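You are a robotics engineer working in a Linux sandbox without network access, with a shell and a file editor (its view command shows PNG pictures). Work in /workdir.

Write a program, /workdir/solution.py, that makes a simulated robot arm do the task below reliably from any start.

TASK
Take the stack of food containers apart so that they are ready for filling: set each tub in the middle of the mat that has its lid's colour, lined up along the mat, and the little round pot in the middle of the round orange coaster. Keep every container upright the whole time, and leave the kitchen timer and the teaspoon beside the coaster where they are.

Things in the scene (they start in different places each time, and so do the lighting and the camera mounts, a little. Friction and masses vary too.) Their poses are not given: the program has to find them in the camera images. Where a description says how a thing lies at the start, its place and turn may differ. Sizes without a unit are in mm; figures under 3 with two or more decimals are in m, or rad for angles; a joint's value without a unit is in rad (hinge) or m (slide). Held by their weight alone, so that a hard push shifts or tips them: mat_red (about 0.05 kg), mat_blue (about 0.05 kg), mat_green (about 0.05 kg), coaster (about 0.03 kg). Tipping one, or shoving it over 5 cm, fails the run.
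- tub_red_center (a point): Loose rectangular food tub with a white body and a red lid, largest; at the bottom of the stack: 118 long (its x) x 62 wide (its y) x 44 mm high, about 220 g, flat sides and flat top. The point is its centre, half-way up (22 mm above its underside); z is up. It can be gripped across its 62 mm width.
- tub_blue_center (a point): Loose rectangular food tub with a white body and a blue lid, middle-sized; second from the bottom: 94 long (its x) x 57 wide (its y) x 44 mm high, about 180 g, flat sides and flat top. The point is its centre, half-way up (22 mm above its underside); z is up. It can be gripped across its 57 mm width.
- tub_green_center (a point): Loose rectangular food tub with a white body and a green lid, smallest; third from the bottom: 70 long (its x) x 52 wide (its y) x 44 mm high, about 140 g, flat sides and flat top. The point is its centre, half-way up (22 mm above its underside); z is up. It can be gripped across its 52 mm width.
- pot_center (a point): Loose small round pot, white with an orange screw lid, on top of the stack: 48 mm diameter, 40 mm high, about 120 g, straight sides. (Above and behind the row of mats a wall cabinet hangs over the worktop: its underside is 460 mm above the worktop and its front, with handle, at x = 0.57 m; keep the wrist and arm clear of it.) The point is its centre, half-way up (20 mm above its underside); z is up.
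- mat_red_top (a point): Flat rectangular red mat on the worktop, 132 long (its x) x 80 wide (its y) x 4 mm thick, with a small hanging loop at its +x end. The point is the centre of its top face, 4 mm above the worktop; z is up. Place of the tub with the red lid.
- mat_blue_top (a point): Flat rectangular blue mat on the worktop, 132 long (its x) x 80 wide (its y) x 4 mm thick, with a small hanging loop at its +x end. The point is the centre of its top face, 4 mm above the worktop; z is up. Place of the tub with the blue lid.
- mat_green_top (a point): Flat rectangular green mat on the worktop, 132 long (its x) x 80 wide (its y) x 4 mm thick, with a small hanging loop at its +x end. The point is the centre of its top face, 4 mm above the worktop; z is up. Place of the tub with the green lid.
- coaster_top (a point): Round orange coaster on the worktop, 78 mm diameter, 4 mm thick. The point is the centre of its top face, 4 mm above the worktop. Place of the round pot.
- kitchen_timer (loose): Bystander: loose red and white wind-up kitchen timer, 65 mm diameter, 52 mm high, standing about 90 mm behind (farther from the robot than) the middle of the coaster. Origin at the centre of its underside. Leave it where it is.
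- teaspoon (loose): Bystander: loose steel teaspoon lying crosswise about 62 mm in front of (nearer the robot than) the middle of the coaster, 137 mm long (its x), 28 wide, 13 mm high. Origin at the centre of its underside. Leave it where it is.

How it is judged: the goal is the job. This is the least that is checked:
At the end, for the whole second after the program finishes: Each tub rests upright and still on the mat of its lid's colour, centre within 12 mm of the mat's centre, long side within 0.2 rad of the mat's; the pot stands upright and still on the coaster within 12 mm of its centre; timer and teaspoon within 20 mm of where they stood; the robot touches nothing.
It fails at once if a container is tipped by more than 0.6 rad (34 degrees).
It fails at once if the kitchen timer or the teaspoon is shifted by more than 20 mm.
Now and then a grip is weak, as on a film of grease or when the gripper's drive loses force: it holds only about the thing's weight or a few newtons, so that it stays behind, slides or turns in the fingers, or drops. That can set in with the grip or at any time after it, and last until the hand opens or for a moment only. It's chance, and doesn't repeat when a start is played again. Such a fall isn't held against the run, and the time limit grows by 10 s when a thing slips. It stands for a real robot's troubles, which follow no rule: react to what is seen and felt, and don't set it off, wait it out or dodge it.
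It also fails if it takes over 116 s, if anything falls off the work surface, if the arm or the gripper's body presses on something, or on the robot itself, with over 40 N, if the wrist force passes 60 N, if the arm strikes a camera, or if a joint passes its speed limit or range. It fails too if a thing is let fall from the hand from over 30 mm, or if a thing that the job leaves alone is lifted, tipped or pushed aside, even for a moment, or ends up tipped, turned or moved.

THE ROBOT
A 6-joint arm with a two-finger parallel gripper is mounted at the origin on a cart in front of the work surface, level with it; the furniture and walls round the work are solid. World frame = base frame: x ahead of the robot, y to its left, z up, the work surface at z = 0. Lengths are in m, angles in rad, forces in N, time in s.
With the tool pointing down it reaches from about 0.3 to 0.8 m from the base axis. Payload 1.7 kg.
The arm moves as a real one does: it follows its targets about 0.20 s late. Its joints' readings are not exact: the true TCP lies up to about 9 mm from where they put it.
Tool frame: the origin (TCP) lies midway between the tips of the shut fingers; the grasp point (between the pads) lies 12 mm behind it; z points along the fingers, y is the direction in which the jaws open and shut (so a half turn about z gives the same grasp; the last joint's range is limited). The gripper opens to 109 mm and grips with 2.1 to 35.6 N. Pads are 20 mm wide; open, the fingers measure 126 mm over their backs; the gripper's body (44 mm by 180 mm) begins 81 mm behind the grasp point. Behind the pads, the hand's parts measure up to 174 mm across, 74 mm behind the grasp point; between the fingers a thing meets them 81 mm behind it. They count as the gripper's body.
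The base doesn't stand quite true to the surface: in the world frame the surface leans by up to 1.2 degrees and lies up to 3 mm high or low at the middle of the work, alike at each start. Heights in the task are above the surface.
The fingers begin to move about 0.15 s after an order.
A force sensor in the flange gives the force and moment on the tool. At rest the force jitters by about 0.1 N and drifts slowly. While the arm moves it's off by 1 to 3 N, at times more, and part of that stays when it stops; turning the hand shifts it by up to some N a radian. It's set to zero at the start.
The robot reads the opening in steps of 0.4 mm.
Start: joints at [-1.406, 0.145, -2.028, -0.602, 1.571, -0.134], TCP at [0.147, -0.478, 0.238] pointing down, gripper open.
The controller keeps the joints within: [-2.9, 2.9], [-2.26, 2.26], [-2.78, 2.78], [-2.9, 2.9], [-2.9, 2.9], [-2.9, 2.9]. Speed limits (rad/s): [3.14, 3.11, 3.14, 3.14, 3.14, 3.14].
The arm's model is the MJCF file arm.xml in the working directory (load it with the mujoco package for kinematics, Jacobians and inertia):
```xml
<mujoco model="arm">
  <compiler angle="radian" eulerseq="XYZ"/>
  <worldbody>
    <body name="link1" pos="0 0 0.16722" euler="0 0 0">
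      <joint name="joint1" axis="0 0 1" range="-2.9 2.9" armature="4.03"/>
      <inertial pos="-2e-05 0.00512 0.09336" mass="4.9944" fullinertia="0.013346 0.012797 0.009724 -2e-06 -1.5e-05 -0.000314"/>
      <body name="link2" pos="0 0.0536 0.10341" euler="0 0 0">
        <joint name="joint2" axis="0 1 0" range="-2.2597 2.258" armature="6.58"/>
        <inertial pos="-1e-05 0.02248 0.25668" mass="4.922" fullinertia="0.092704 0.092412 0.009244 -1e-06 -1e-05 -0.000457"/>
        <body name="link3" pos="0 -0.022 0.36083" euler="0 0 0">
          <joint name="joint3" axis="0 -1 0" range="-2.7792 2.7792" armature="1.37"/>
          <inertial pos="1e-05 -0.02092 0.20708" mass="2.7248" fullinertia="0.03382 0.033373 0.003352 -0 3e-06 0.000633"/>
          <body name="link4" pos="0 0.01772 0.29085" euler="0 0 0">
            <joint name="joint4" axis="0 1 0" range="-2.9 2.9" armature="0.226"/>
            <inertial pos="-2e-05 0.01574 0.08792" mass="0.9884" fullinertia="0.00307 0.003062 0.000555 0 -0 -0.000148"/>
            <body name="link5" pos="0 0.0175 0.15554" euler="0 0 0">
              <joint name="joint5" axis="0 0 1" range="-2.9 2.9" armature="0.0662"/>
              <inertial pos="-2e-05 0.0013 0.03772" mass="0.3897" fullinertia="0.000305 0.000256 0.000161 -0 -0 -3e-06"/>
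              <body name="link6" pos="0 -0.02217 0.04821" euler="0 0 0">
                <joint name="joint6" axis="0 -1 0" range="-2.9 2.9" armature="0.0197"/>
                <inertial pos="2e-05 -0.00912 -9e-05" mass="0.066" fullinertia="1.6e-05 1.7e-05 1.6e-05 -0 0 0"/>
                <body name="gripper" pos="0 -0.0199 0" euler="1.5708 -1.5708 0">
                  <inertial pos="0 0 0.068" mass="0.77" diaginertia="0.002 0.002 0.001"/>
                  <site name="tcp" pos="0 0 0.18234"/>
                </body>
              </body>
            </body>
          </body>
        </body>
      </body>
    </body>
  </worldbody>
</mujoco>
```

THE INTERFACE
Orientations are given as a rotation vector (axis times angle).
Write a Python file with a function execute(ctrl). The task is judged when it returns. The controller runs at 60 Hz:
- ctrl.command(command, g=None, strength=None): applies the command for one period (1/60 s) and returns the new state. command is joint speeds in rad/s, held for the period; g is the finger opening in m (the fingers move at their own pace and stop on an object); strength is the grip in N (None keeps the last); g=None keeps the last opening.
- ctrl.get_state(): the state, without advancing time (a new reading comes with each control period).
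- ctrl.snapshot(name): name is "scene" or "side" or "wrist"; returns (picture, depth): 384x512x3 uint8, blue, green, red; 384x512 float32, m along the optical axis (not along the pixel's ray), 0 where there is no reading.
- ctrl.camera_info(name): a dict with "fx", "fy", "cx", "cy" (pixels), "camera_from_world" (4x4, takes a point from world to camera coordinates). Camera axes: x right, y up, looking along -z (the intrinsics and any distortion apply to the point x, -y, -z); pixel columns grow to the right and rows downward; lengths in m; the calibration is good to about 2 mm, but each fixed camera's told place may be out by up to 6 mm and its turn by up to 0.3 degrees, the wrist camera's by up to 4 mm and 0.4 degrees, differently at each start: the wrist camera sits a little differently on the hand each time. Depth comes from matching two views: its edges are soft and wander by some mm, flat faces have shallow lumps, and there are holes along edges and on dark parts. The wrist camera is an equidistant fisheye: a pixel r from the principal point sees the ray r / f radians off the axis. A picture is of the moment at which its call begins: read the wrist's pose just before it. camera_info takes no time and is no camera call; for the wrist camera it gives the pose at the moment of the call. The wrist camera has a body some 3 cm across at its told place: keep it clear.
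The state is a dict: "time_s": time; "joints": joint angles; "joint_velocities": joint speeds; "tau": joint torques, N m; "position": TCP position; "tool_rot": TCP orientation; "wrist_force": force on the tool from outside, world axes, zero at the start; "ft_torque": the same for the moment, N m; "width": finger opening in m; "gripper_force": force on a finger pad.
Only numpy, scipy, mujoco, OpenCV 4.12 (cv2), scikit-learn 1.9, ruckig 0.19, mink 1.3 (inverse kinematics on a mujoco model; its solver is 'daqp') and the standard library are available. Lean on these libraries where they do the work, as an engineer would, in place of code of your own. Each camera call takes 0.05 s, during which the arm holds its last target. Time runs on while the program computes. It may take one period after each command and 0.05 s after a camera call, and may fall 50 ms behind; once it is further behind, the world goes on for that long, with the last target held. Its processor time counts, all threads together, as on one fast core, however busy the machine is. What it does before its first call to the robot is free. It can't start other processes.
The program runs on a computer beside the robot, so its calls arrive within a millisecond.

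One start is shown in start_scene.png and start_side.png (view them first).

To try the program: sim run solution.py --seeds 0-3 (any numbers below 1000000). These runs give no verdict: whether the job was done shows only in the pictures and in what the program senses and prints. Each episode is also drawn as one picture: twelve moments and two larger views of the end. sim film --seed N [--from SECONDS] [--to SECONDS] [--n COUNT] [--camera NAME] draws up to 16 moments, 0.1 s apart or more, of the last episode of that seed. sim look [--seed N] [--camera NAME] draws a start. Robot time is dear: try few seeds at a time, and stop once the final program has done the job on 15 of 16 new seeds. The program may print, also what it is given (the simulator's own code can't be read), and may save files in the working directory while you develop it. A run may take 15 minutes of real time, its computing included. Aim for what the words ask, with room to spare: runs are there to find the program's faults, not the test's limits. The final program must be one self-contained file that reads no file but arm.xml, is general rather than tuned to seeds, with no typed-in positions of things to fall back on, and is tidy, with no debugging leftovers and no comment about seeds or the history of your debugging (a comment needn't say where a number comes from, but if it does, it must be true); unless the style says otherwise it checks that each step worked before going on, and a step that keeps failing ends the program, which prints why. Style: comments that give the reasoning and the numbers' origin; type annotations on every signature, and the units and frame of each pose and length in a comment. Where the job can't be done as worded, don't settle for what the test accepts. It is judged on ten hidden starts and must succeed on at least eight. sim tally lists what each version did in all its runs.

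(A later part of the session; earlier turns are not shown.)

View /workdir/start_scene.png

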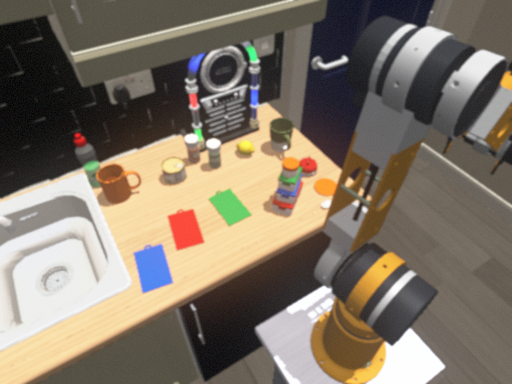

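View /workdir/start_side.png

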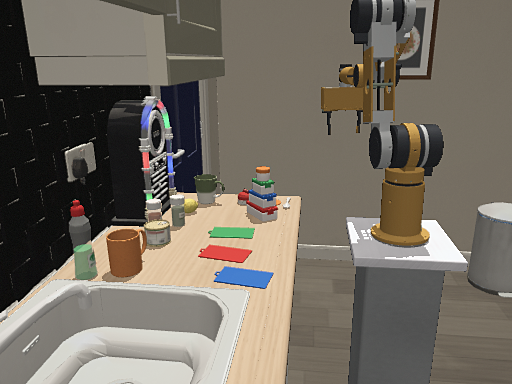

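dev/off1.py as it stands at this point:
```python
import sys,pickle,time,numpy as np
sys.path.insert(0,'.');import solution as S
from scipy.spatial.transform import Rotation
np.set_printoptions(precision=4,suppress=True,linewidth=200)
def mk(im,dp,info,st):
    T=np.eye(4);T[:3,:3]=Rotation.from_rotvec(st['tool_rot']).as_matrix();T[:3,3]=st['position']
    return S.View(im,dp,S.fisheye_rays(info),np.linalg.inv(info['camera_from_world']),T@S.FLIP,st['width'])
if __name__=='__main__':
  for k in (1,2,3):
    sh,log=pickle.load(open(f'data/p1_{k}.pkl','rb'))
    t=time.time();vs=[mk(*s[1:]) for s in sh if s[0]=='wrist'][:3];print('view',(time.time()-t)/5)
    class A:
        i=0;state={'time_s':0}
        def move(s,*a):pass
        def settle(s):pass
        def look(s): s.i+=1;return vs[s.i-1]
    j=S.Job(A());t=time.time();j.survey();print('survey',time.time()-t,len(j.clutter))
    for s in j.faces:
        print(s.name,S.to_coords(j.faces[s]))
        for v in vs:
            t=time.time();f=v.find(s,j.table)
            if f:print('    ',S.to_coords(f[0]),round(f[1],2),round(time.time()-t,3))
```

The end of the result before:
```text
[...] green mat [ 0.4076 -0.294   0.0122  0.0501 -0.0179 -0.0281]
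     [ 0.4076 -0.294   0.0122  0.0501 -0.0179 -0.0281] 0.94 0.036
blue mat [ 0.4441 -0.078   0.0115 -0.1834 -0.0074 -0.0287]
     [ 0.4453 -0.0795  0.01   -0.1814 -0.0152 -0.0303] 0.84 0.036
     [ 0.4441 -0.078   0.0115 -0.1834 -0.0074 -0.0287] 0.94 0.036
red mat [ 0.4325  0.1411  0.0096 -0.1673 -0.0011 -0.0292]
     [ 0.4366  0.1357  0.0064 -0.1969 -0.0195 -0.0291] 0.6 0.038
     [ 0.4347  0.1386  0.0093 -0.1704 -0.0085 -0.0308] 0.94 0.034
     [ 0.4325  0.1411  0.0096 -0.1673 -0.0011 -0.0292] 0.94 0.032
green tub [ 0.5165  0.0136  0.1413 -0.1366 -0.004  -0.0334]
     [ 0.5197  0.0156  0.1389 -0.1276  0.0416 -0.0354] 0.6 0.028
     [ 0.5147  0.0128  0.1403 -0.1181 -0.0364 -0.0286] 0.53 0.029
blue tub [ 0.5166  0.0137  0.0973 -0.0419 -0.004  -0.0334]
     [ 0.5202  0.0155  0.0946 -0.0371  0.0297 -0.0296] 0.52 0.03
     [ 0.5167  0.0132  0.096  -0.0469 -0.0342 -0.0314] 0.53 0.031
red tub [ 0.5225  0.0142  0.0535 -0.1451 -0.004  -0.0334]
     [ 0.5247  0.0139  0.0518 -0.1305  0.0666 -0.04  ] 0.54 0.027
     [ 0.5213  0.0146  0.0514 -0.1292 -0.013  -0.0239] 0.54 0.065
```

```bash
cd /workdir; cat > dev/rec_tail.py <<'E'

import pickle as _p, os as _o
_execute=execute
class _Rec:
    def __init__(s,c): s.c=c;s.log=[];s.shots=[]
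    def command(s,v,g=None,strength=None):
        st=s.c.command(v,g=g,strength=strength);s.log.append((g,st));return st
    def get_state(s): return s.c.get_state()
    def camera_info(s,n): return s.c.camera_info(n)
    def snapshot(s,n):
        st=s.c.get_state();i=s.c.camera_info(n);im,dp=s.c.snapshot(n);s.shots.append((im,dp,i,st));return im,dp
def execute(ctrl):
    r=_Rec(ctrl)
    try: _execute(r)
    finally:
        n=len([f for f in _o.listdir('/workdir/data') if f.startswith('r')])
        while True:
            try: f=open(f'/workdir/data/r{n}.pkl','xb');break
            except FileExistsError: n+=1
        _p.dump((r.shots,r.log),f);f.close();print('saved',n)
E
cat > dev/go.sh <<'E'
cd /workdir; cat solution.py dev/rec_tail.py > dev/rec.py; sim run dev/rec.py --seeds $1
E
sh dev/go.sh 1-2
```

```text
seed 1: ran (64.54 s, 0.46 s of it while the program computed)
  peaks (forces smoothed over 0.04 s; joint_speed as a share of its limit): {'wrist_N': 15.06, 'joint_speed': 0.52}
  printed:
       5.8 s    coaster [ 0.42    0.2579  0.0099 -0.      0.0031 -0.0243] 1.00
       6.9 s    green mat [ 4.592e-01  1.431e-01  1.120e-02 -1.207e-01 -1.000e-04 -2.750e-02] 0.94
       8.0 s    red mat [ 0.523   0.0054  0.0137 -0.1131 -0.0025 -0.0294] 0.94
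       9.1 s    blue mat [ 0.4313 -0.1445  0.0122  0.0694 -0.0092 -0.0285] 0.94
      10.8 s    pot [ 0.414  -0.3072  0.1822 -0.     -0.0079 -0.0268] 1.00
      10.8 s    grip gap 0.0160 play 0.034
      12.7 s    width 0.0476 force 30.0
      12.7 s    held [ 0.0007  0.0049  0.0262 -0.     -0.0003  0.0075] 0.54
      13.4 s    held [0.0007 0.0048 0.0262 0.     0.0024 0.0091] 0.58
      13.4 s    place gap 0.0502 yaw -0.00
      17.8 s    held [ 0.0006  0.0046  0.0262 -0.      0.0009  0.0097] 0.58
      19.1 s    touched True at -0.0005
      20.9 s    pot [ 0.4206  0.2583  0.0499  0.      0.0057 -0.0248] 1.00
      20.9 s  pot: 1.6 mm and 0.003 rad from its place
      23.5 s    green tub [ 0.4142 -0.3082  0.1418 -0.3841 -0.0076 -0.0251] 0.99
      23.5 s    grip gap 0.0154 play 0.034
      25.7 s    width 0.0521 force 29.9
      25.7 s    held [-0.0013  0.0022  0.0305  0.0176  0.0034  0.0084] 0.47
      26.4 s    held [-0.0015  0.0039  0.0305  0.0239  0.0041  0.0097] 0.43
      26.4 s    place gap 0.0389 yaw -0.14
      30.2 s    held [-0.0011  0.003   0.0306  0.0461  0.0037  0.0106] 0.48
      31.5 s    touched True at -0.0005
      33.5 s    green tub [ 0.4618  0.1437  0.055  -0.1675  0.0024 -0.0225] 1.00
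      33.5 s  green tub: 3.9 mm and 0.047 rad from its place
      35.6 s    blue tub [ 0.4134 -0.3066  0.0974 -0.3535 -0.0106 -0.0269] 1.00
      35.6 s    grip gap 0.0151 play 0.034
      37.8 s    width 0.0569 force 29.9
      37.8 s    held [-0.0024  0.0041  0.0307 -0.0154  0.0064  0.0099] 0.54
      38.5 s  blue tub: it is not in the hand
      40.1 s    blue tub [ 0.4084 -0.3023  0.0973 -0.3393 -0.0095 -0.0278] 0.93
      40.1 s  blue tub: 164.9 mm and 0.409 rad from its place
      40.1 s    grip gap 0.0165 play 0.034
      42.3 s    width 0.0569 force 29.9
      42.3 s  blue tub: it is not in the hand
      44.1 s    blue tub [ 0.409  -0.2996  0.0972 -0.3795 -0.0105 -0.0268] 0.99
      44.1 s  blue tub: 162.2 mm and 0.449 rad from its place
      44.1 s    grip gap 0.0177 play 0.034
      46.3 s    width 0.0569 force 29.9
      46.3 s    held [-0.0017  0.0041  0.0307  0.0137  0.0042  0.0078] 0.54
      47.0 s    held [-0.0017  0.0039  0.0307  0.0167  0.0054  0.0095] 0.54
      47.0 s    place gap 0.0680 yaw 0.05
      49.4 s    held [-0.0011  0.0022  0.0307  0.0104  0.0057  0.0073] 0.50
      50.7 s    touched True at -0.0006
      52.7 s    blue tub [ 0.4329 -0.1442  0.0561  0.0739 -0.0078 -0.0282] 1.00
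      52.7 s  blue tub: 2.8 mm and 0.005 rad from its place
      53.8 s    red tub [ 0.415  -0.3062  0.0532 -0.3822 -0.0095 -0.0278] 1.00
      53.8 s    grip gap 0.0669 play 0.034
      55.6 s    width 0.0618 force 30.0
      55.6 s    held [-0.0021  0.0036  0.0302  0.0047  0.0057  0.0078] 0.58
      56.3 s    held [-0.0022  0.0037  0.0302  0.0032  0.0067  0.0084] 0.58
      56.3 s    place gap 0.0625 yaw -0.12
      59.8 s    held [-0.0018  0.0038  0.0302  0.0016  0.0033  0.0069] 0.54
      61.0 s    touched True at -0.0005
      63.0 s    red tub [ 0.5248  0.0053  0.0575 -0.1129 -0.0023 -0.0291] 1.00
      63.0 s  red tub: 3.1 mm and 0.000 rad from its place
      63.0 s  done
    saved 0
seed 2: ran (61.23 s, 0.51 s of it while the program computed)
  peaks (forces smoothed over 0.04 s; joint_speed as a share of its limit): {'wrist_N': 16.68, 'joint_speed': 0.47}
  printed:
       5.9 s    coaster [ 4.513e-01  2.863e-01  9.000e-03 -0.000e+00 -3.000e-04 -2.330e-02] 1.00
       6.9 s    red mat [ 0.4329  0.141   0.0088 -0.1696 -0.0051 -0.0296] 0.93
       8.3 s    blue mat [ 0.4439 -0.0776  0.0103 -0.1824 -0.0079 -0.0312] 0.94
       9.5 s    green mat [ 0.4069 -0.2941  0.0114  0.0499 -0.0161 -0.0292] 0.94
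      11.6 s    pot [ 0.5183  0.0132  0.1807 -0.     -0.0069 -0.0298] 1.00
      11.6 s    grip gap 0.0175 play 0.034
      14.0 s    width 0.0476 force 30.0
      14.0 s    held [0.0007 0.0002 0.0266 0.     0.0013 0.0084] 0.58
      14.7 s    held [ 0.0001  0.0017  0.0266  0.     -0.0021  0.0082] 0.54
      14.7 s    place gap 0.0438 yaw -0.00
      18.1 s    held [ 0.0006  0.0003  0.0266 -0.     -0.0032  0.0077] 0.54
      19.4 s    touched True at -0.0004
      21.2 s    pot [ 0.4514  0.2873  0.0491 -0.     -0.0007 -0.0245] 1.00
      21.2 s  pot: 1.5 mm and 0.001 rad from its place
      23.2 s    green tub [ 0.5185  0.0145  0.1402 -0.1031 -0.0061 -0.0271] 1.00
      23.2 s    grip gap 0.0180 play 0.034
      25.4 s    width 0.0517 force 29.9
      25.4 s  green tub: it is not in the hand
      27.2 s    green tub [ 0.5185  0.0138  0.1402 -0.0825 -0.0076 -0.0284] 0.99
      27.2 s  green tub: 338.1 mm and 0.132 rad from its place
      27.2 s    grip gap 0.0175 play 0.034
      29.4 s    width 0.0521 force 29.8
      29.4 s    held [-0.0025 -0.001   0.0307 -0.0301  0.0006  0.0121] 0.41
      30.1 s  green tub: it is not in the hand
      31.8 s    green tub [ 0.5159  0.0085  0.1401 -0.0232 -0.0067 -0.0279] 0.97
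      31.8 s  green tub: 332.5 mm and 0.073 rad from its place
      31.8 s    grip gap 0.0139 play 0.034
      34.0 s    width 0.0521 force 29.8
      34.0 s    held [-0.0025  0.0007  0.0308 -0.0345  0.0003  0.0107] 0.42
      34.6 s    held [-0.0025  0.0005  0.0308 -0.0314 -0.0009  0.0117] 0.41
      34.6 s    place gap 0.1328 yaw 0.08
      38.0 s    held [-0.0025 -0.0009  0.0308 -0.0268 -0.0027  0.0114] 0.41
      39.2 s    touched True at -0.0005
      41.2 s    green tub [ 0.4095 -0.2946  0.0552  0.0444 -0.018  -0.0264] 1.00
      41.2 s  green tub: 4.1 mm and 0.006 rad from its place
      43.1 s    blue tub [ 0.5193  0.0169  0.096  -0.0761 -0.0062 -0.03  ] 0.97
      43.1 s    grip gap 0.0163 play 0.034
      45.3 s    width 0.0573 force 29.7
      45.3 s    held [-0.0021  0.0005  0.0308  0.0282  0.0009  0.0075] 0.54
      46.0 s    held [-0.0021  0.0006  0.0308  0.0264  0.0025  0.0108] 0.54
      46.0 s    place gap 0.0214 yaw -0.21
      47.9 s    held [-0.0019  0.0003  0.0308  0.0245  0.0034  0.0087] 0.54
      49.2 s    touched True at -0.0007
      51.2 s    blue tub [ 0.4459 -0.0794  0.0542 -0.1832 -0.0096 -0.0294] 1.00
      51.2 s  blue tub: 4.0 mm and 0.002 rad from its place
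      52.2 s    red tub [ 0.5238  0.0161  0.0519 -0.1403 -0.0059 -0.0311] 1.00
      52.2 s    grip gap 0.0179 play 0.034
      54.0 s    width 0.0618 force 29.9
      54.0 s    held [-0.0021  0.0003  0.0304  0.0142  0.0015  0.0078] 0.58
      54.7 s    held [-0.0022  0.0004  0.0304  0.0137  0.      0.0087] 0.58
      54.7 s    place gap 0.0699 yaw -0.18
      56.4 s    held [-0.002   0.0004  0.0304  0.0141 -0.003   0.0085] 0.58
      57.8 s    touched True at -0.0006
      59.7 s    red tub [ 0.4347  0.141   0.0528 -0.1654 -0.0016 -0.0275] 1.00
      59.7 s  red tub: 3.1 mm and 0.004 rad from its place
      59.7 s  done
    saved 1
seed 1 drawn, picture: /workdir/pics/film_6_1.png
seed 2 drawn, picture: /workdir/pics/film_6_2.png
2 run
```

```bash
cd /workdir; cat > dev/off2.py <<'E'
import sys,pickle,cv2,numpy as np
sys.path.insert(0,'dev');from off1 import *
sh,log=pickle.load(open('data/r0.pkl','rb'))
h=[s for s in sh if s[3]['gripper_force']>5]
print([round(s[3]['time_s'],1) for s in h])
sel=[h[i] for i in (2,5,7,-1)]
f=lambda a:cv2.resize(a[100:330,150:380],(460,460),interpolation=cv2.INTER_CUBIC)
r1=[];r2=[];r3=[]
for s in sel:
    v=mk(*s);r1.append(f(s[0]));z=S.into(v.hand,v.points)[...,2]
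    r2.append(f(cv2.applyColorMap((np.clip((z+.02)/.1,0,1)*255).astype('uint8'),cv2.COLORMAP_TURBO)))
    a=s[0].copy();a[v.blocked]=(255,0,255);r3.append(f(a))
cv2.imwrite('pics/m.png',np.vstack([np.hstack(r) for r in (r1,r2,r3)]))
E
python dev/off2.py
```

View /workdir/pics/m.png

View /workdir/pics/film_6_2.png

```text
[12.7, 13.4, 17.8, 25.7, 26.4, 30.2, 37.8, 38.5, 42.3, 46.3, 47.0, 49.4, 55.6, 56.3, 59.8]
```

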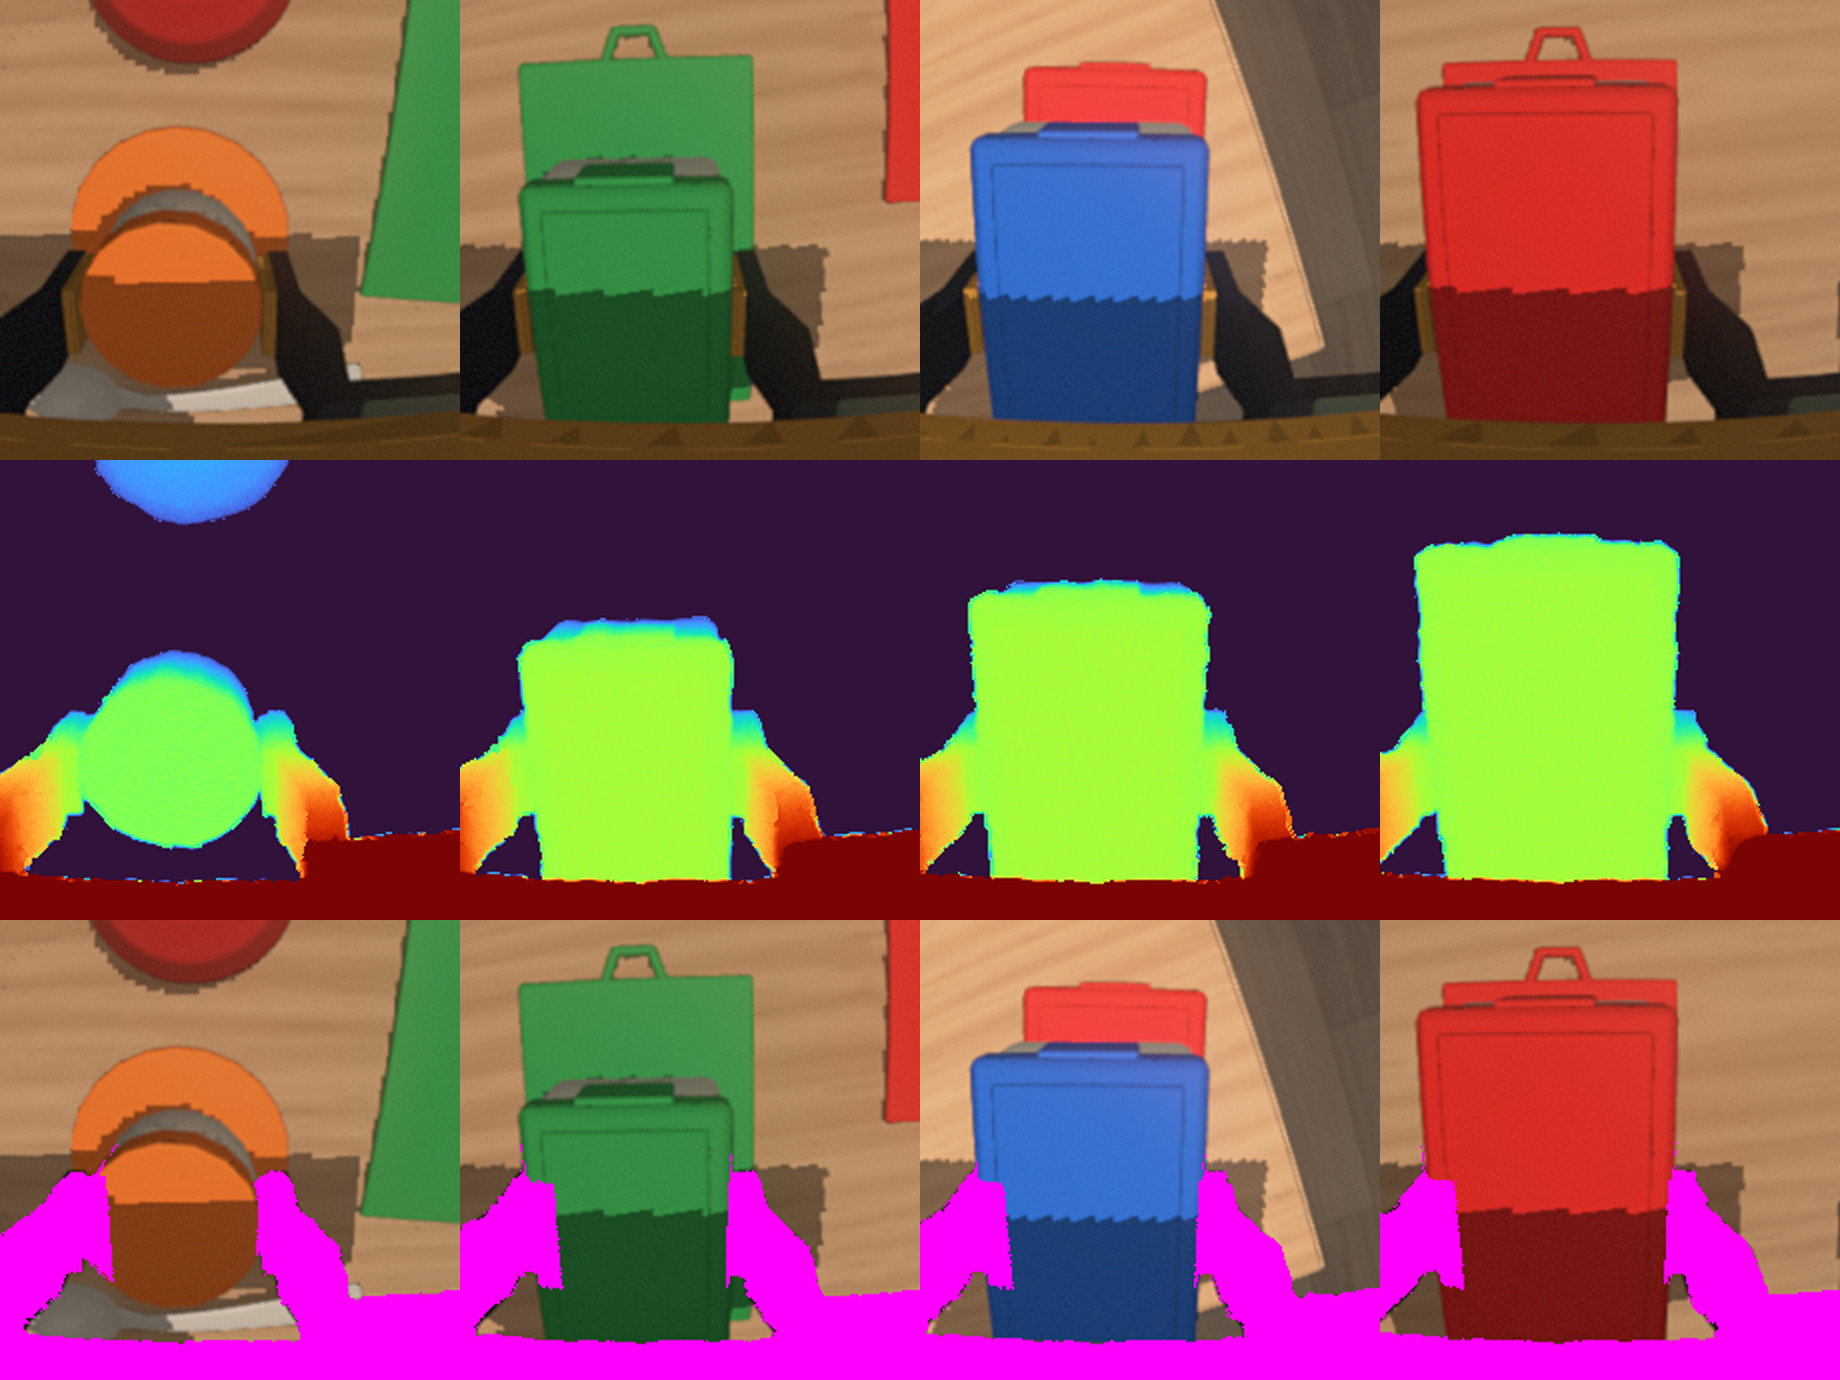

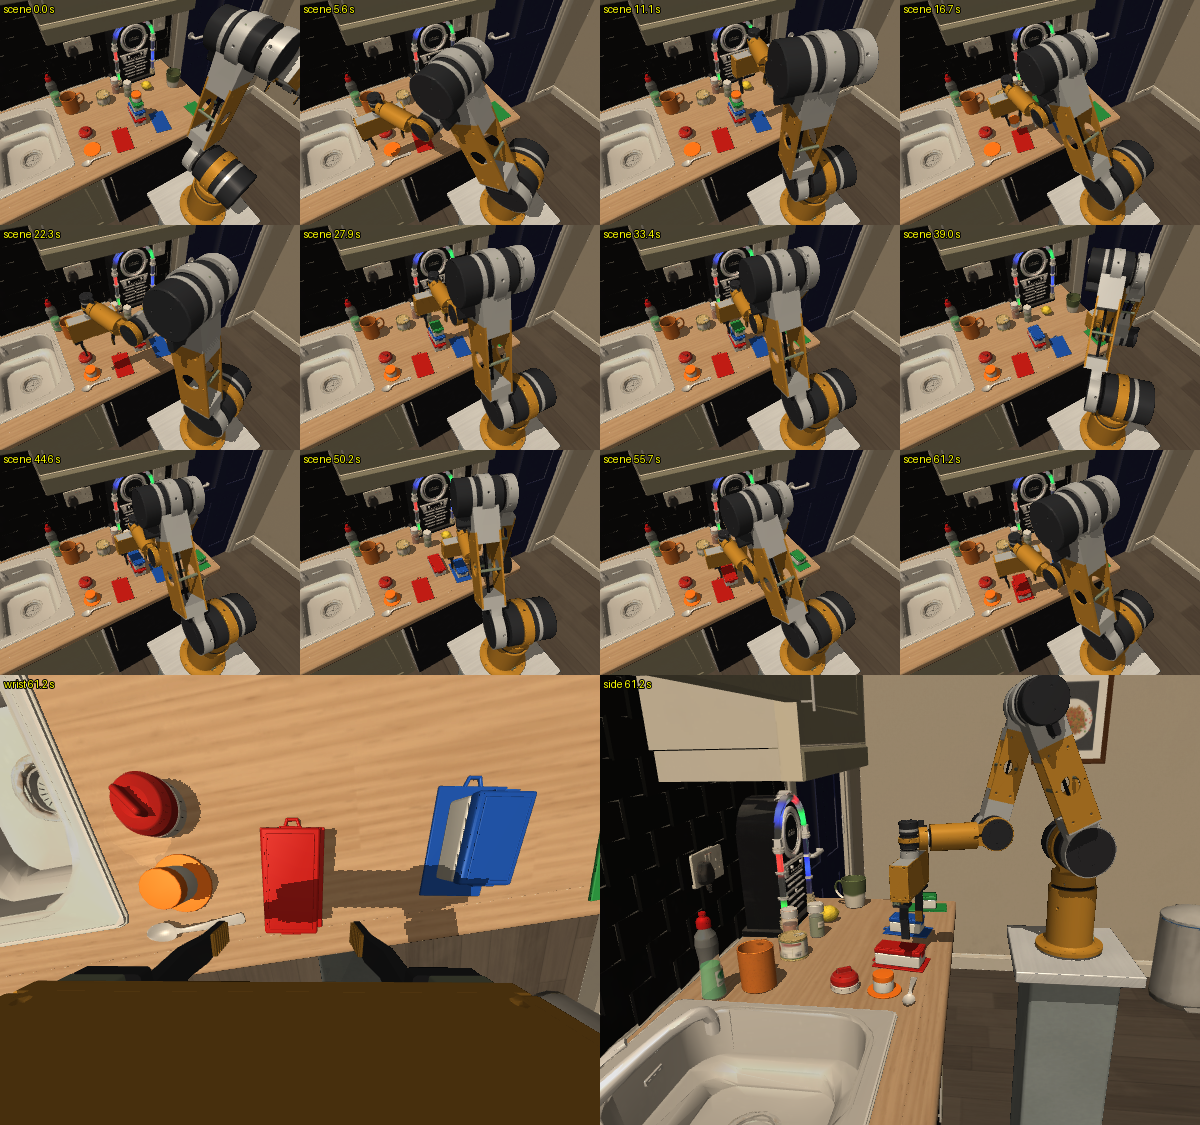

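```bash
cd /workdir; cat > dev/off3.py <<'E'
import sys,pickle,cv2,numpy as np
sys.path.insert(0,'dev');from off1 import *
table=S.to_pose(np.array([.45,0,.008,0,-.004,-.027]))
tiles=[]
for r in (0,1):
  sh,log=pickle.load(open(f'data/r{r}.pkl','rb'))
  for s in sh[3:]:
    if s[3]['gripper_force']>5: continue
    v=mk(*s)
    for shape in [*S.PLACES,*S.PLACES.values()]:
        f=v.find(shape,table)
        if not f or np.linalg.norm(S.into(v.hand,f[0][:3,3])[:2]-[.03,0])>.02: continue
        P=S.into(f[0],v.points);e=S.into(f[0],v.eye);ry=v.rays@f[0][:3,:3]
        xy=e[:2]+ry[...,:2]*(-e[2]/ry[...,2:])
        m=v.coloured(shape.colour)&(P[...,2]>-.022)&(S.outline_distance(shape,xy)<.006)
        q=xy[m]; a=q[(abs(q[:,1])>.017)&(abs(q[:,1])<.022)]; b=q[abs(q[:,0])<.02]
        if shape.round: a=q[abs(q[:,1])<.002];b=q[abs(q[:,0])<.002]
        print(r,shape.name,(np.array([a[:,0].min(),a[:,0].max(),b[:,1].min(),b[:,1].max()])*1000).round(1),shape.length*500,shape.width*500)
E
python dev/off3.py | sort -k2; python - <<'E'
import pickle,numpy as np
np.set_printoptions(precision=4,suppress=True,linewidth=200)
sh,log=pickle.load(open('/workdir/data/r1.pkl','rb'))
for g,st in log[::4]:
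    if 52.2<st['time_s']<59: print(round(st['time_s'],2),g,st['position'],st['wrist_force'].round(1),st['ft_torque'].round(3),round(st['width'],4),round(st['gripper_force'],1))
E
```

```text
1 blue mat [-64.5  65.5 -39.6  39.6] 66.0 40.0
0 blue mat [-64.6  65.6 -40.3  38.5] 66.0 40.0
1 blue mat [-65.8  64.5 -39.5  39.7] 66.0 40.0
0 blue mat [-65.9  64.  -39.6  39.5] 66.0 40.0
0 blue tub [-45.1  46.1 -27.7  28. ] 47.0 28.5
0 blue tub [-45.4  45.8 -28.3  27.8] 47.0 28.5
0 blue tub [-45.5  46.2 -28.5  28.4] 47.0 28.5
0 blue tub [-45.9  46.4 -27.9  27.7] 47.0 28.5
1 blue tub [-46.7  46.5 -28.3  27.6] 47.0 28.5
1 blue tub [-47.   47.2 -28.5  28.9] 47.0 28.5
1 coaster [-37.8  38.5 -38.5  38.5] 39.0 39.0
1 coaster [-37.9  38.6 -38.5  38.8] 39.0 39.0
0 coaster [-38.   39.  -38.2  37.9] 39.0 39.0
0 coaster [-38.2  38.4 -38.4  38. ] 39.0 39.0
0 green mat [-65.7  64.3 -39.6  39.5] 66.0 40.0
0 green mat [-65.8  64.3 -39.5  39.5] 66.0 40.0
1 green mat [-65.9  64.8 -39.6  39.6] 66.0 40.0
1 green mat [-66.   65.1 -39.6  39.7] 66.0 40.0
1 green tub [-33.8  33.6 -25.4  25.8] 35.0 26.0
1 green tub [-34.1  34.1 -25.8  26.2] 35.0 26.0
1 green tub [-34.5  34.1 -25.6  26. ] 35.0 26.0
1 green tub [-34.6  34.3 -25.5  26.1] 35.0 26.0
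0 green tub [-34.6  34.4 -25.4  26. ] 35.0 26.0
0 green tub [-34.9  34.7 -25.7  25.7] 35.0 26.0
1 pot [-23.   24.  -23.2  23. ] 24.0 24.0
0 pot [-23.4  24.1 -23.6  23.1] 24.0 24.0
1 pot [-23.5  23.9 -23.1  23.5] 24.0 24.0
0 pot [-24.8  24.1 -23.   23.6] 24.0 24.0
0 red mat [-65.8  64.8 -39.8  39.7] 66.0 40.0
1 red mat [-66.   65.6 -39.7  39.8] 66.0 40.0
0 red tub [ 41.8  58.6 -31.2 -27.5] 59.0 31.0
1 red tub [-57.5  58.3 -30.7  30.8] 59.0 31.0
1 red tub [-57.6  57.8 -30.7  30.2] 59.0 31.0
0 red tub [-57.7  57.8 -30.7  29.8] 59.0 31.0
0 red tub [-58.1  57.9 -30.7  30.7] 59.0 31.0
52.32 0.096 [0.4933 0.0176 0.0992] [-0.6  1.5 -0.1] [-0.013 -0.013 -0.014] 0.1086 0.0
52.38 0.096 [0.4935 0.0179 0.0991] [-0.5  1.7 -0.1] [ 0.    -0.01  -0.007] 0.1086 0.0
52.45 0.096 [0.4938 0.0181 0.0983] [-0.4  1.7  0.3] [-0.011  0.006 -0.012] 0.1071 0.0
52.52 0.096 [0.4957 0.0182 0.0956] [-1.1  1.8  0.7] [-0.007  0.048 -0.009] 0.0997 0.0
52.58 0.096 [0.5016 0.0178 0.0909] [-1.   2.2  1.1] [-0.004  0.02  -0.017] 0.0971 0.0
52.65 0.096 [0.5083 0.0172 0.0828] [-1.   1.3  0.6] [-0.012 -0.02  -0.011] 0.0963 0.0
52.72 0.096 [0.5136 0.0168 0.0736] [-1.1  1.5  0. ] [-0.021 -0.034 -0.022] 0.096 0.0
52.78 0.096 [0.5167 0.0165 0.0666] [-0.8  2.1 -0.8] [-0.007 -0.02  -0.014] 0.096 0.0
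52.85 0.096 [0.5191 0.0163 0.0637] [-0.8  1.5 -0.3] [-0.005  0.003 -0.028] 0.096 0.0
52.92 0.096 [0.5212 0.0162 0.0637] [-0.5  1.7 -0.1] [-0.012 -0.006 -0.022] 0.096 0.0
52.98 0.096 [0.5229 0.0161 0.0646] [0.  1.7 0.2] [-0.01  -0.007 -0.015] 0.096 0.0
53.05 0.096 [0.5242 0.016  0.0644] [-0.3  1.7  0. ] [ 0.004  0.001 -0.012] 0.096 0.0
53.12 0.096 [0.5252 0.016  0.0615] [0.2 2.  1.3] [-0.009  0.015 -0.016] 0.096 0.0
53.18 0.096 [0.5256 0.0159 0.0553] [-0.2  2.1  1.3] [-0.     0.013 -0.005] 0.096 0.0
53.25 0.096 [0.5255 0.0159 0.0467] [-0.2  2.   0.5] [ 0.002  0.001 -0.01 ] 0.096 0.0
53.32 0.096 [0.5251 0.016  0.0375] [-0.6  1.9  0.2] [-0.02   0.025 -0.018] 0.096 0.0
53.38 0.096 [0.5246 0.016  0.0296] [ 0.   1.7 -0.1] [-0.007  0.01  -0.012] 0.096 0.0
53.45 0.096 [0.5243 0.016  0.0242] [-0.4  1.8 -0.5] [-0.002  0.017 -0.005] 0.096 0.0
53.52 0.096 [0.5245 0.016  0.0218] [-0.3  1.9 -0.5] [-0.     0.018 -0.023] 0.096 0.0
53.58 0.0 [0.5251 0.016  0.0214] [-0.5  2.2  0.2] [ 0.001  0.017 -0.008] 0.096 0.0
53.65 0.0 [0.5257 0.0159 0.0216] [-0.6  2.7  0.1] [ 0.004 -0.006 -0.014] 0.096 0.0
53.72 0.0 [0.5259 0.0159 0.0218] [-0.5  2.1  0.4] [-0.013  0.009 -0.014] 0.0926 0.0
53.78 0.0 [0.526  0.0159 0.0217] [-0.4  2.3  0.2] [-0.     0.009 -0.02 ] 0.0841 0.0
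53.85 0.0 [0.5259 0.0159 0.0215] [-0.5  2.1  0.3] [-0.02  -0.003 -0.019] 0.074 0.0
53.92 0.0 [0.5258 0.0159 0.0212] [-0.4  2.1  0.5] [-0.01   0.012 -0.016] 0.0636 0.0
53.98 0.0 [0.5259 0.0159 0.0212] [-1.8  2.2  2.9] [ 0.041  0.28  -0.02 ] 0.0618 29.9
54.1 0.0 [0.5259 0.0159 0.0212] [-2.4  2.2  4.6] [0.05  0.38  0.002] 0.0618 29.9
54.17 0.0 [0.5259 0.0159 0.0212] [-2.7  2.1  5.4] [ 0.063  0.423 -0.016] 0.0618 29.9
54.23 0.0 [0.5259 0.0159 0.0212] [-2.7  2.2  5.7] [ 0.043  0.427 -0.017] 0.0618 29.9
54.3 0.0 [0.5259 0.0159 0.0212] [-2.5  2.2  5. ] [ 0.047  0.362 -0.017] 0.0618 29.9
54.37 0.0 [0.5256 0.0159 0.0217] [-0.2  1.5 -3. ] [-0.008  0.012 -0.007] 0.0618 29.9
54.43 0.0 [0.5253 0.0159 0.0245] [ 0.   1.9 -4. ] [ 0.002  0.049 -0.013] 0.0618 29.9
54.5 0.0 [0.5264 0.0158 0.0304] [-0.8  2.1 -3.3] [ 0.004  0.016 -0.022] 0.0618 29.9
54.57 0.0 [0.5279 0.0157 0.0366] [-0.4  1.6 -2.4] [-0.002 -0.009 -0.002] 0.0618 29.9
54.63 0.0 [0.5282 0.0157 0.0402] [ 0.3  2.5 -2.1] [ 0.005 -0.004 -0.007] 0.0618 29.9
54.7 0.0 [0.5276 0.0157 0.0412] [-0.3  1.8 -2.7] [ 0.006  0.016 -0.005] 0.0618 29.9
54.82 0.0 [0.5261 0.0159 0.0405] [-0.5  2.1 -2.8] [-0.004  0.031 -0.02 ] 0.0618 29.9
54.88 0.0 [0.5257 0.0159 0.0402] [-0.1  2.  -2.7] [-0.009  0.025 -0.012] 0.0618 29.9
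54.95 0.0 [0.5254 0.0159 0.0402] [-0.3  1.9 -2.9] [ 0.002  0.016 -0.002] 0.0618 29.9
55.02 0.0 [0.5251 0.016  0.0412] [-0.3  2.  -3.1] [-0.007  0.03  -0.019] 0.0618 29.9
55.08 0.0 [0.5252 0.016  0.0433] [-0.5  1.5 -3.4] [ 0.004  0.017 -0.018] 0.0618 29.9
55.15 0.0 [0.5257 0.0159 0.0457] [-0.9  1.4 -2.4] [ 0.011  0.012 -0.013] 0.0618 29.9
55.22 0.0 [0.526  0.0159 0.0472] [-0.2  2.2 -2.5] [ 0.022 -0.009 -0.016] 0.0618 29.9
55.28 0.0 [0.5252 0.0161 0.0476] [-0.1  1.7 -2.4] [-0.067 -0.039 -0.027] 0.0618 29.9
55.35 0.0 [0.522  0.0186 0.0465] [ 0.9  0.6 -2.1] [-0.084 -0.058 -0.008] 0.0618 29.9
55.42 0.0 [0.5169 0.0243 0.0455] [ 0.1  0.8 -3.3] [-0.086 -0.034 -0.008] 0.0618 29.9
55.48 0.0 [0.5107 0.0337 0.0458] [ 1.4  1.1 -3.1] [-0.078 -0.063 -0.005] 0.0618 29.9
55.55 0.0 [0.5017 0.0465 0.0459] [ 0.7  0.7 -2.8] [-0.074 -0.025  0.001] 0.0618 29.9
55.62 0.0 [0.4907 0.0621 0.0458] [ 0.9  1.1 -3. ] [-0.039 -0.006 -0.002] 0.0618 29.9
55.68 0.0 [0.4786 0.0792 0.0458] [ 0.1  1.9 -3.2] [ 0.012  0.034 -0.004] 0.0618 29.9
55.75 0.0 [0.4665 0.0959 0.0457] [-0.1  1.7 -2.4] [ 0.045  0.043 -0.008] 0.0618 29.9
55.82 0.0 [0.4556 0.1108 0.0457] [-0.1  2.  -2.2] [0.08  0.074 0.004] 0.0618 29.9
55.88 0.0 [0.4468 0.1226 0.0457] [-1.5  2.6 -2. ] [ 0.092  0.079 -0.014] 0.0618 29.9
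55.95 0.0 [0.4405 0.1309 0.0457] [-1.   2.9 -2. ] [ 0.089  0.099 -0.003] 0.0618 29.9
56.02 0.0 [0.4371 0.1358 0.046 ] [-1.   1.4 -3. ] [ 0.09   0.082 -0.006] 0.0618 29.9
56.08 0.0 [0.4359 0.1381 0.0465] [-0.2  1.5 -2.5] [ 0.031  0.049 -0.001] 0.0618 29.9
56.15 0.0 [0.4361 0.1391 0.0474] [ 0.   2.  -2.7] [ 0.03   0.045 -0.009] 0.0618 29.9
56.22 0.0 [0.4367 0.1397 0.0479] [ 0.3  2.  -2. ] [ 0.011  0.01  -0.007] 0.0618 29.9
56.28 0.0 [0.4365 0.1398 0.0467] [-0.1  1.7 -3. ] [ 0.012  0.022 -0.013] 0.0618 29.9
56.35 0.0 [0.4358 0.1399 0.0451] [ 0.   1.5 -3. ] [-0.     0.035 -0.015] 0.0618 29.9
56.47 0.0 [0.4351 0.1401 0.0437] [-0.3  2.2 -3.1] [ 0.004  0.027 -0.017] 0.0618 29.9
56.53 0.0 [0.4351 0.1402 0.0435] [ 0.   2.  -2.7] [ 0.     0.03  -0.009] 0.0618 29.9
56.6 0.0 [0.4351 0.1403 0.0434] [-0.1  1.8 -2.2] [-0.002  0.031 -0.017] 0.0618 29.9
56.67 0.0 [0.4353 0.1404 0.0427] [ 0.2  2.2 -2.5] [-0.001  0.028 -0.004] 0.0618 29.9
56.73 0.0 [0.4353 0.1404 0.0404] [-0.3  1.7 -1.3] [ 0.006  0.011 -0.006] 0.0618 29.9
56.8 0.0 [0.4346 0.1403 0.0361] [ 0.2  1.5 -2.1] [ 0.002  0.007 -0.016] 0.0618 29.9
56.87 0.0 [0.4333 0.1402 0.0314] [ 0.7  2.3 -3.3] [-0.001  0.035 -0.012] 0.0618 29.9
56.93 0.0 [0.4323 0.1402 0.0281] [ 0.   2.  -2.9] [ 0.001  0.05  -0.014] 0.0618 29.9
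57.0 0.0 [0.4324 0.1403 0.027 ] [-0.1  1.7 -2.7] [ 0.003  0.036 -0.002] 0.0618 29.9
57.07 0.0 [0.4335 0.1406 0.0273] [-0.3  1.8 -2.3] [ 0.003  0.02  -0.019] 0.0618 29.9
57.13 0.0 [0.4343 0.1408 0.0278] [-0.5  1.8 -2.5] [ 0.004  0.008 -0.033] 0.0618 29.9
57.2 0.0 [0.4348 0.1409 0.0281] [-0.4  1.7 -3. ] [ 0.015  0.025 -0.014] 0.0618 29.9
57.27 0.0 [0.4352 0.141  0.0282] [-0.3  1.5 -2.4] [0.005 0.019 0.005] 0.0618 29.9
57.33 0.0 [0.4353 0.141  0.0278] [-0.1  1.4 -2.2] [ 0.009  0.018 -0.023] 0.0618 29.9
57.4 0.0 [0.4353 0.141  0.0269] [-0.4  1.8 -2.4] [-0.004  0.015 -0.014] 0.0618 29.9
57.47 0.0 [0.4352 0.141  0.0259] [-0.1  2.1 -2.2] [ 0.005  0.022 -0.016] 0.0618 29.9
57.53 0.0 [0.4352 0.141  0.0248] [-0.3  2.5 -2.3] [-0.005  0.031  0.008] 0.0618 29.9
57.6 0.0 [0.4352 0.141  0.0238] [-0.3  2.  -2.5] [ 0.003  0.026 -0.009] 0.0618 29.9
57.67 0.0 [0.4352 0.141  0.0229] [-0.2  1.7 -2.3] [-0.007  0.016 -0.01 ] 0.0618 29.9
57.73 0.0 [0.4353 0.141  0.0221] [-0.6  1.6  0.2] [-0.104  0.213  0.   ] 0.0618 29.9
57.8 0.0 [0.4361 0.141  0.0219] [-3.5  1.9 10.3] [-0.335  0.922 -0.052] 0.0618 29.9
57.87 0.0 [0.4368 0.141  0.022 ] [-5.1  1.6 15.9] [-0.553  1.291 -0.077] 0.0618 29.9
57.93 0.0 [0.4371 0.141  0.022 ] [-5.1  1.3 15.6] [-0.572  1.302 -0.074] 0.0618 29.9
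58.0 0.0 [0.4371 0.141  0.022 ] [-5.3  1.4 16. ] [-0.556  1.315 -0.064] 0.0618 29.9
58.07 0.08 [0.4371 0.141  0.022 ] [-3.9  0.9 10.6] [-0.491  1.046 -0.065] 0.0618 29.9
58.13 0.08 [0.4372 0.141  0.0221] [-1.7  1.8  4. ] [-0.194  0.57  -0.026] 0.0618 29.9
58.2 0.08 [0.4368 0.141  0.0219] [-0.4  1.8  0.3] [ 0.002  0.001 -0.013] 0.0655 0.0
58.27 0.08 [0.4363 0.1409 0.0216] [-0.4  1.8 -0.1] [-0.017  0.019 -0.008] 0.074 0.0
58.33 0.08 [0.4362 0.1409 0.0218] [-0.3  1.8 -0. ] [-0.003  0.028 -0.011] 0.0785 0.0
58.4 0.08 [0.4363 0.1408 0.0222] [-0.2  1.9  0.1] [ 0.01   0.018 -0.008] 0.0796 0.0
58.47 0.08 [0.4364 0.1407 0.0226] [-0.1  1.6 -0.1] [-0.002  0.019 -0.019] 0.08 0.0
58.53 0.08 [0.4363 0.1406 0.0236] [-0.3  1.9 -0.1] [ 0.011  0.03  -0.02 ] 0.08 0.0
58.6 0.08 [0.4362 0.1406 0.0266] [ 0.4  2.2 -0.7] [-0.002  0.015 -0.009] 0.08 0.0
58.67 0.08 [0.4357 0.1405 0.0325] [-0.   2.6 -1.2] [ 0.002  0.024 -0.015] 0.08 0.0
58.73 0.08 [0.4357 0.1405 0.0413] [-1.4  2.  -1.1] [ 0.014  0.011 -0.027] 0.08 0.0
58.8 0.08 [0.4362 0.1406 0.0516] [-0.9  2.2 -0.1] [ 0.015  0.016 -0.017] 0.08 0.0
58.87 0.08 [0.4368 0.1407 0.0613] [-0.8  2.1  0.1] [ 0.013  0.016 -0.015] 0.08 0.0
58.93 0.08 [0.4372 0.1408 0.0685] [-0.3  2.1 -0. ] [ 0.004  0.029 -0.008] 0.08 0.0
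```

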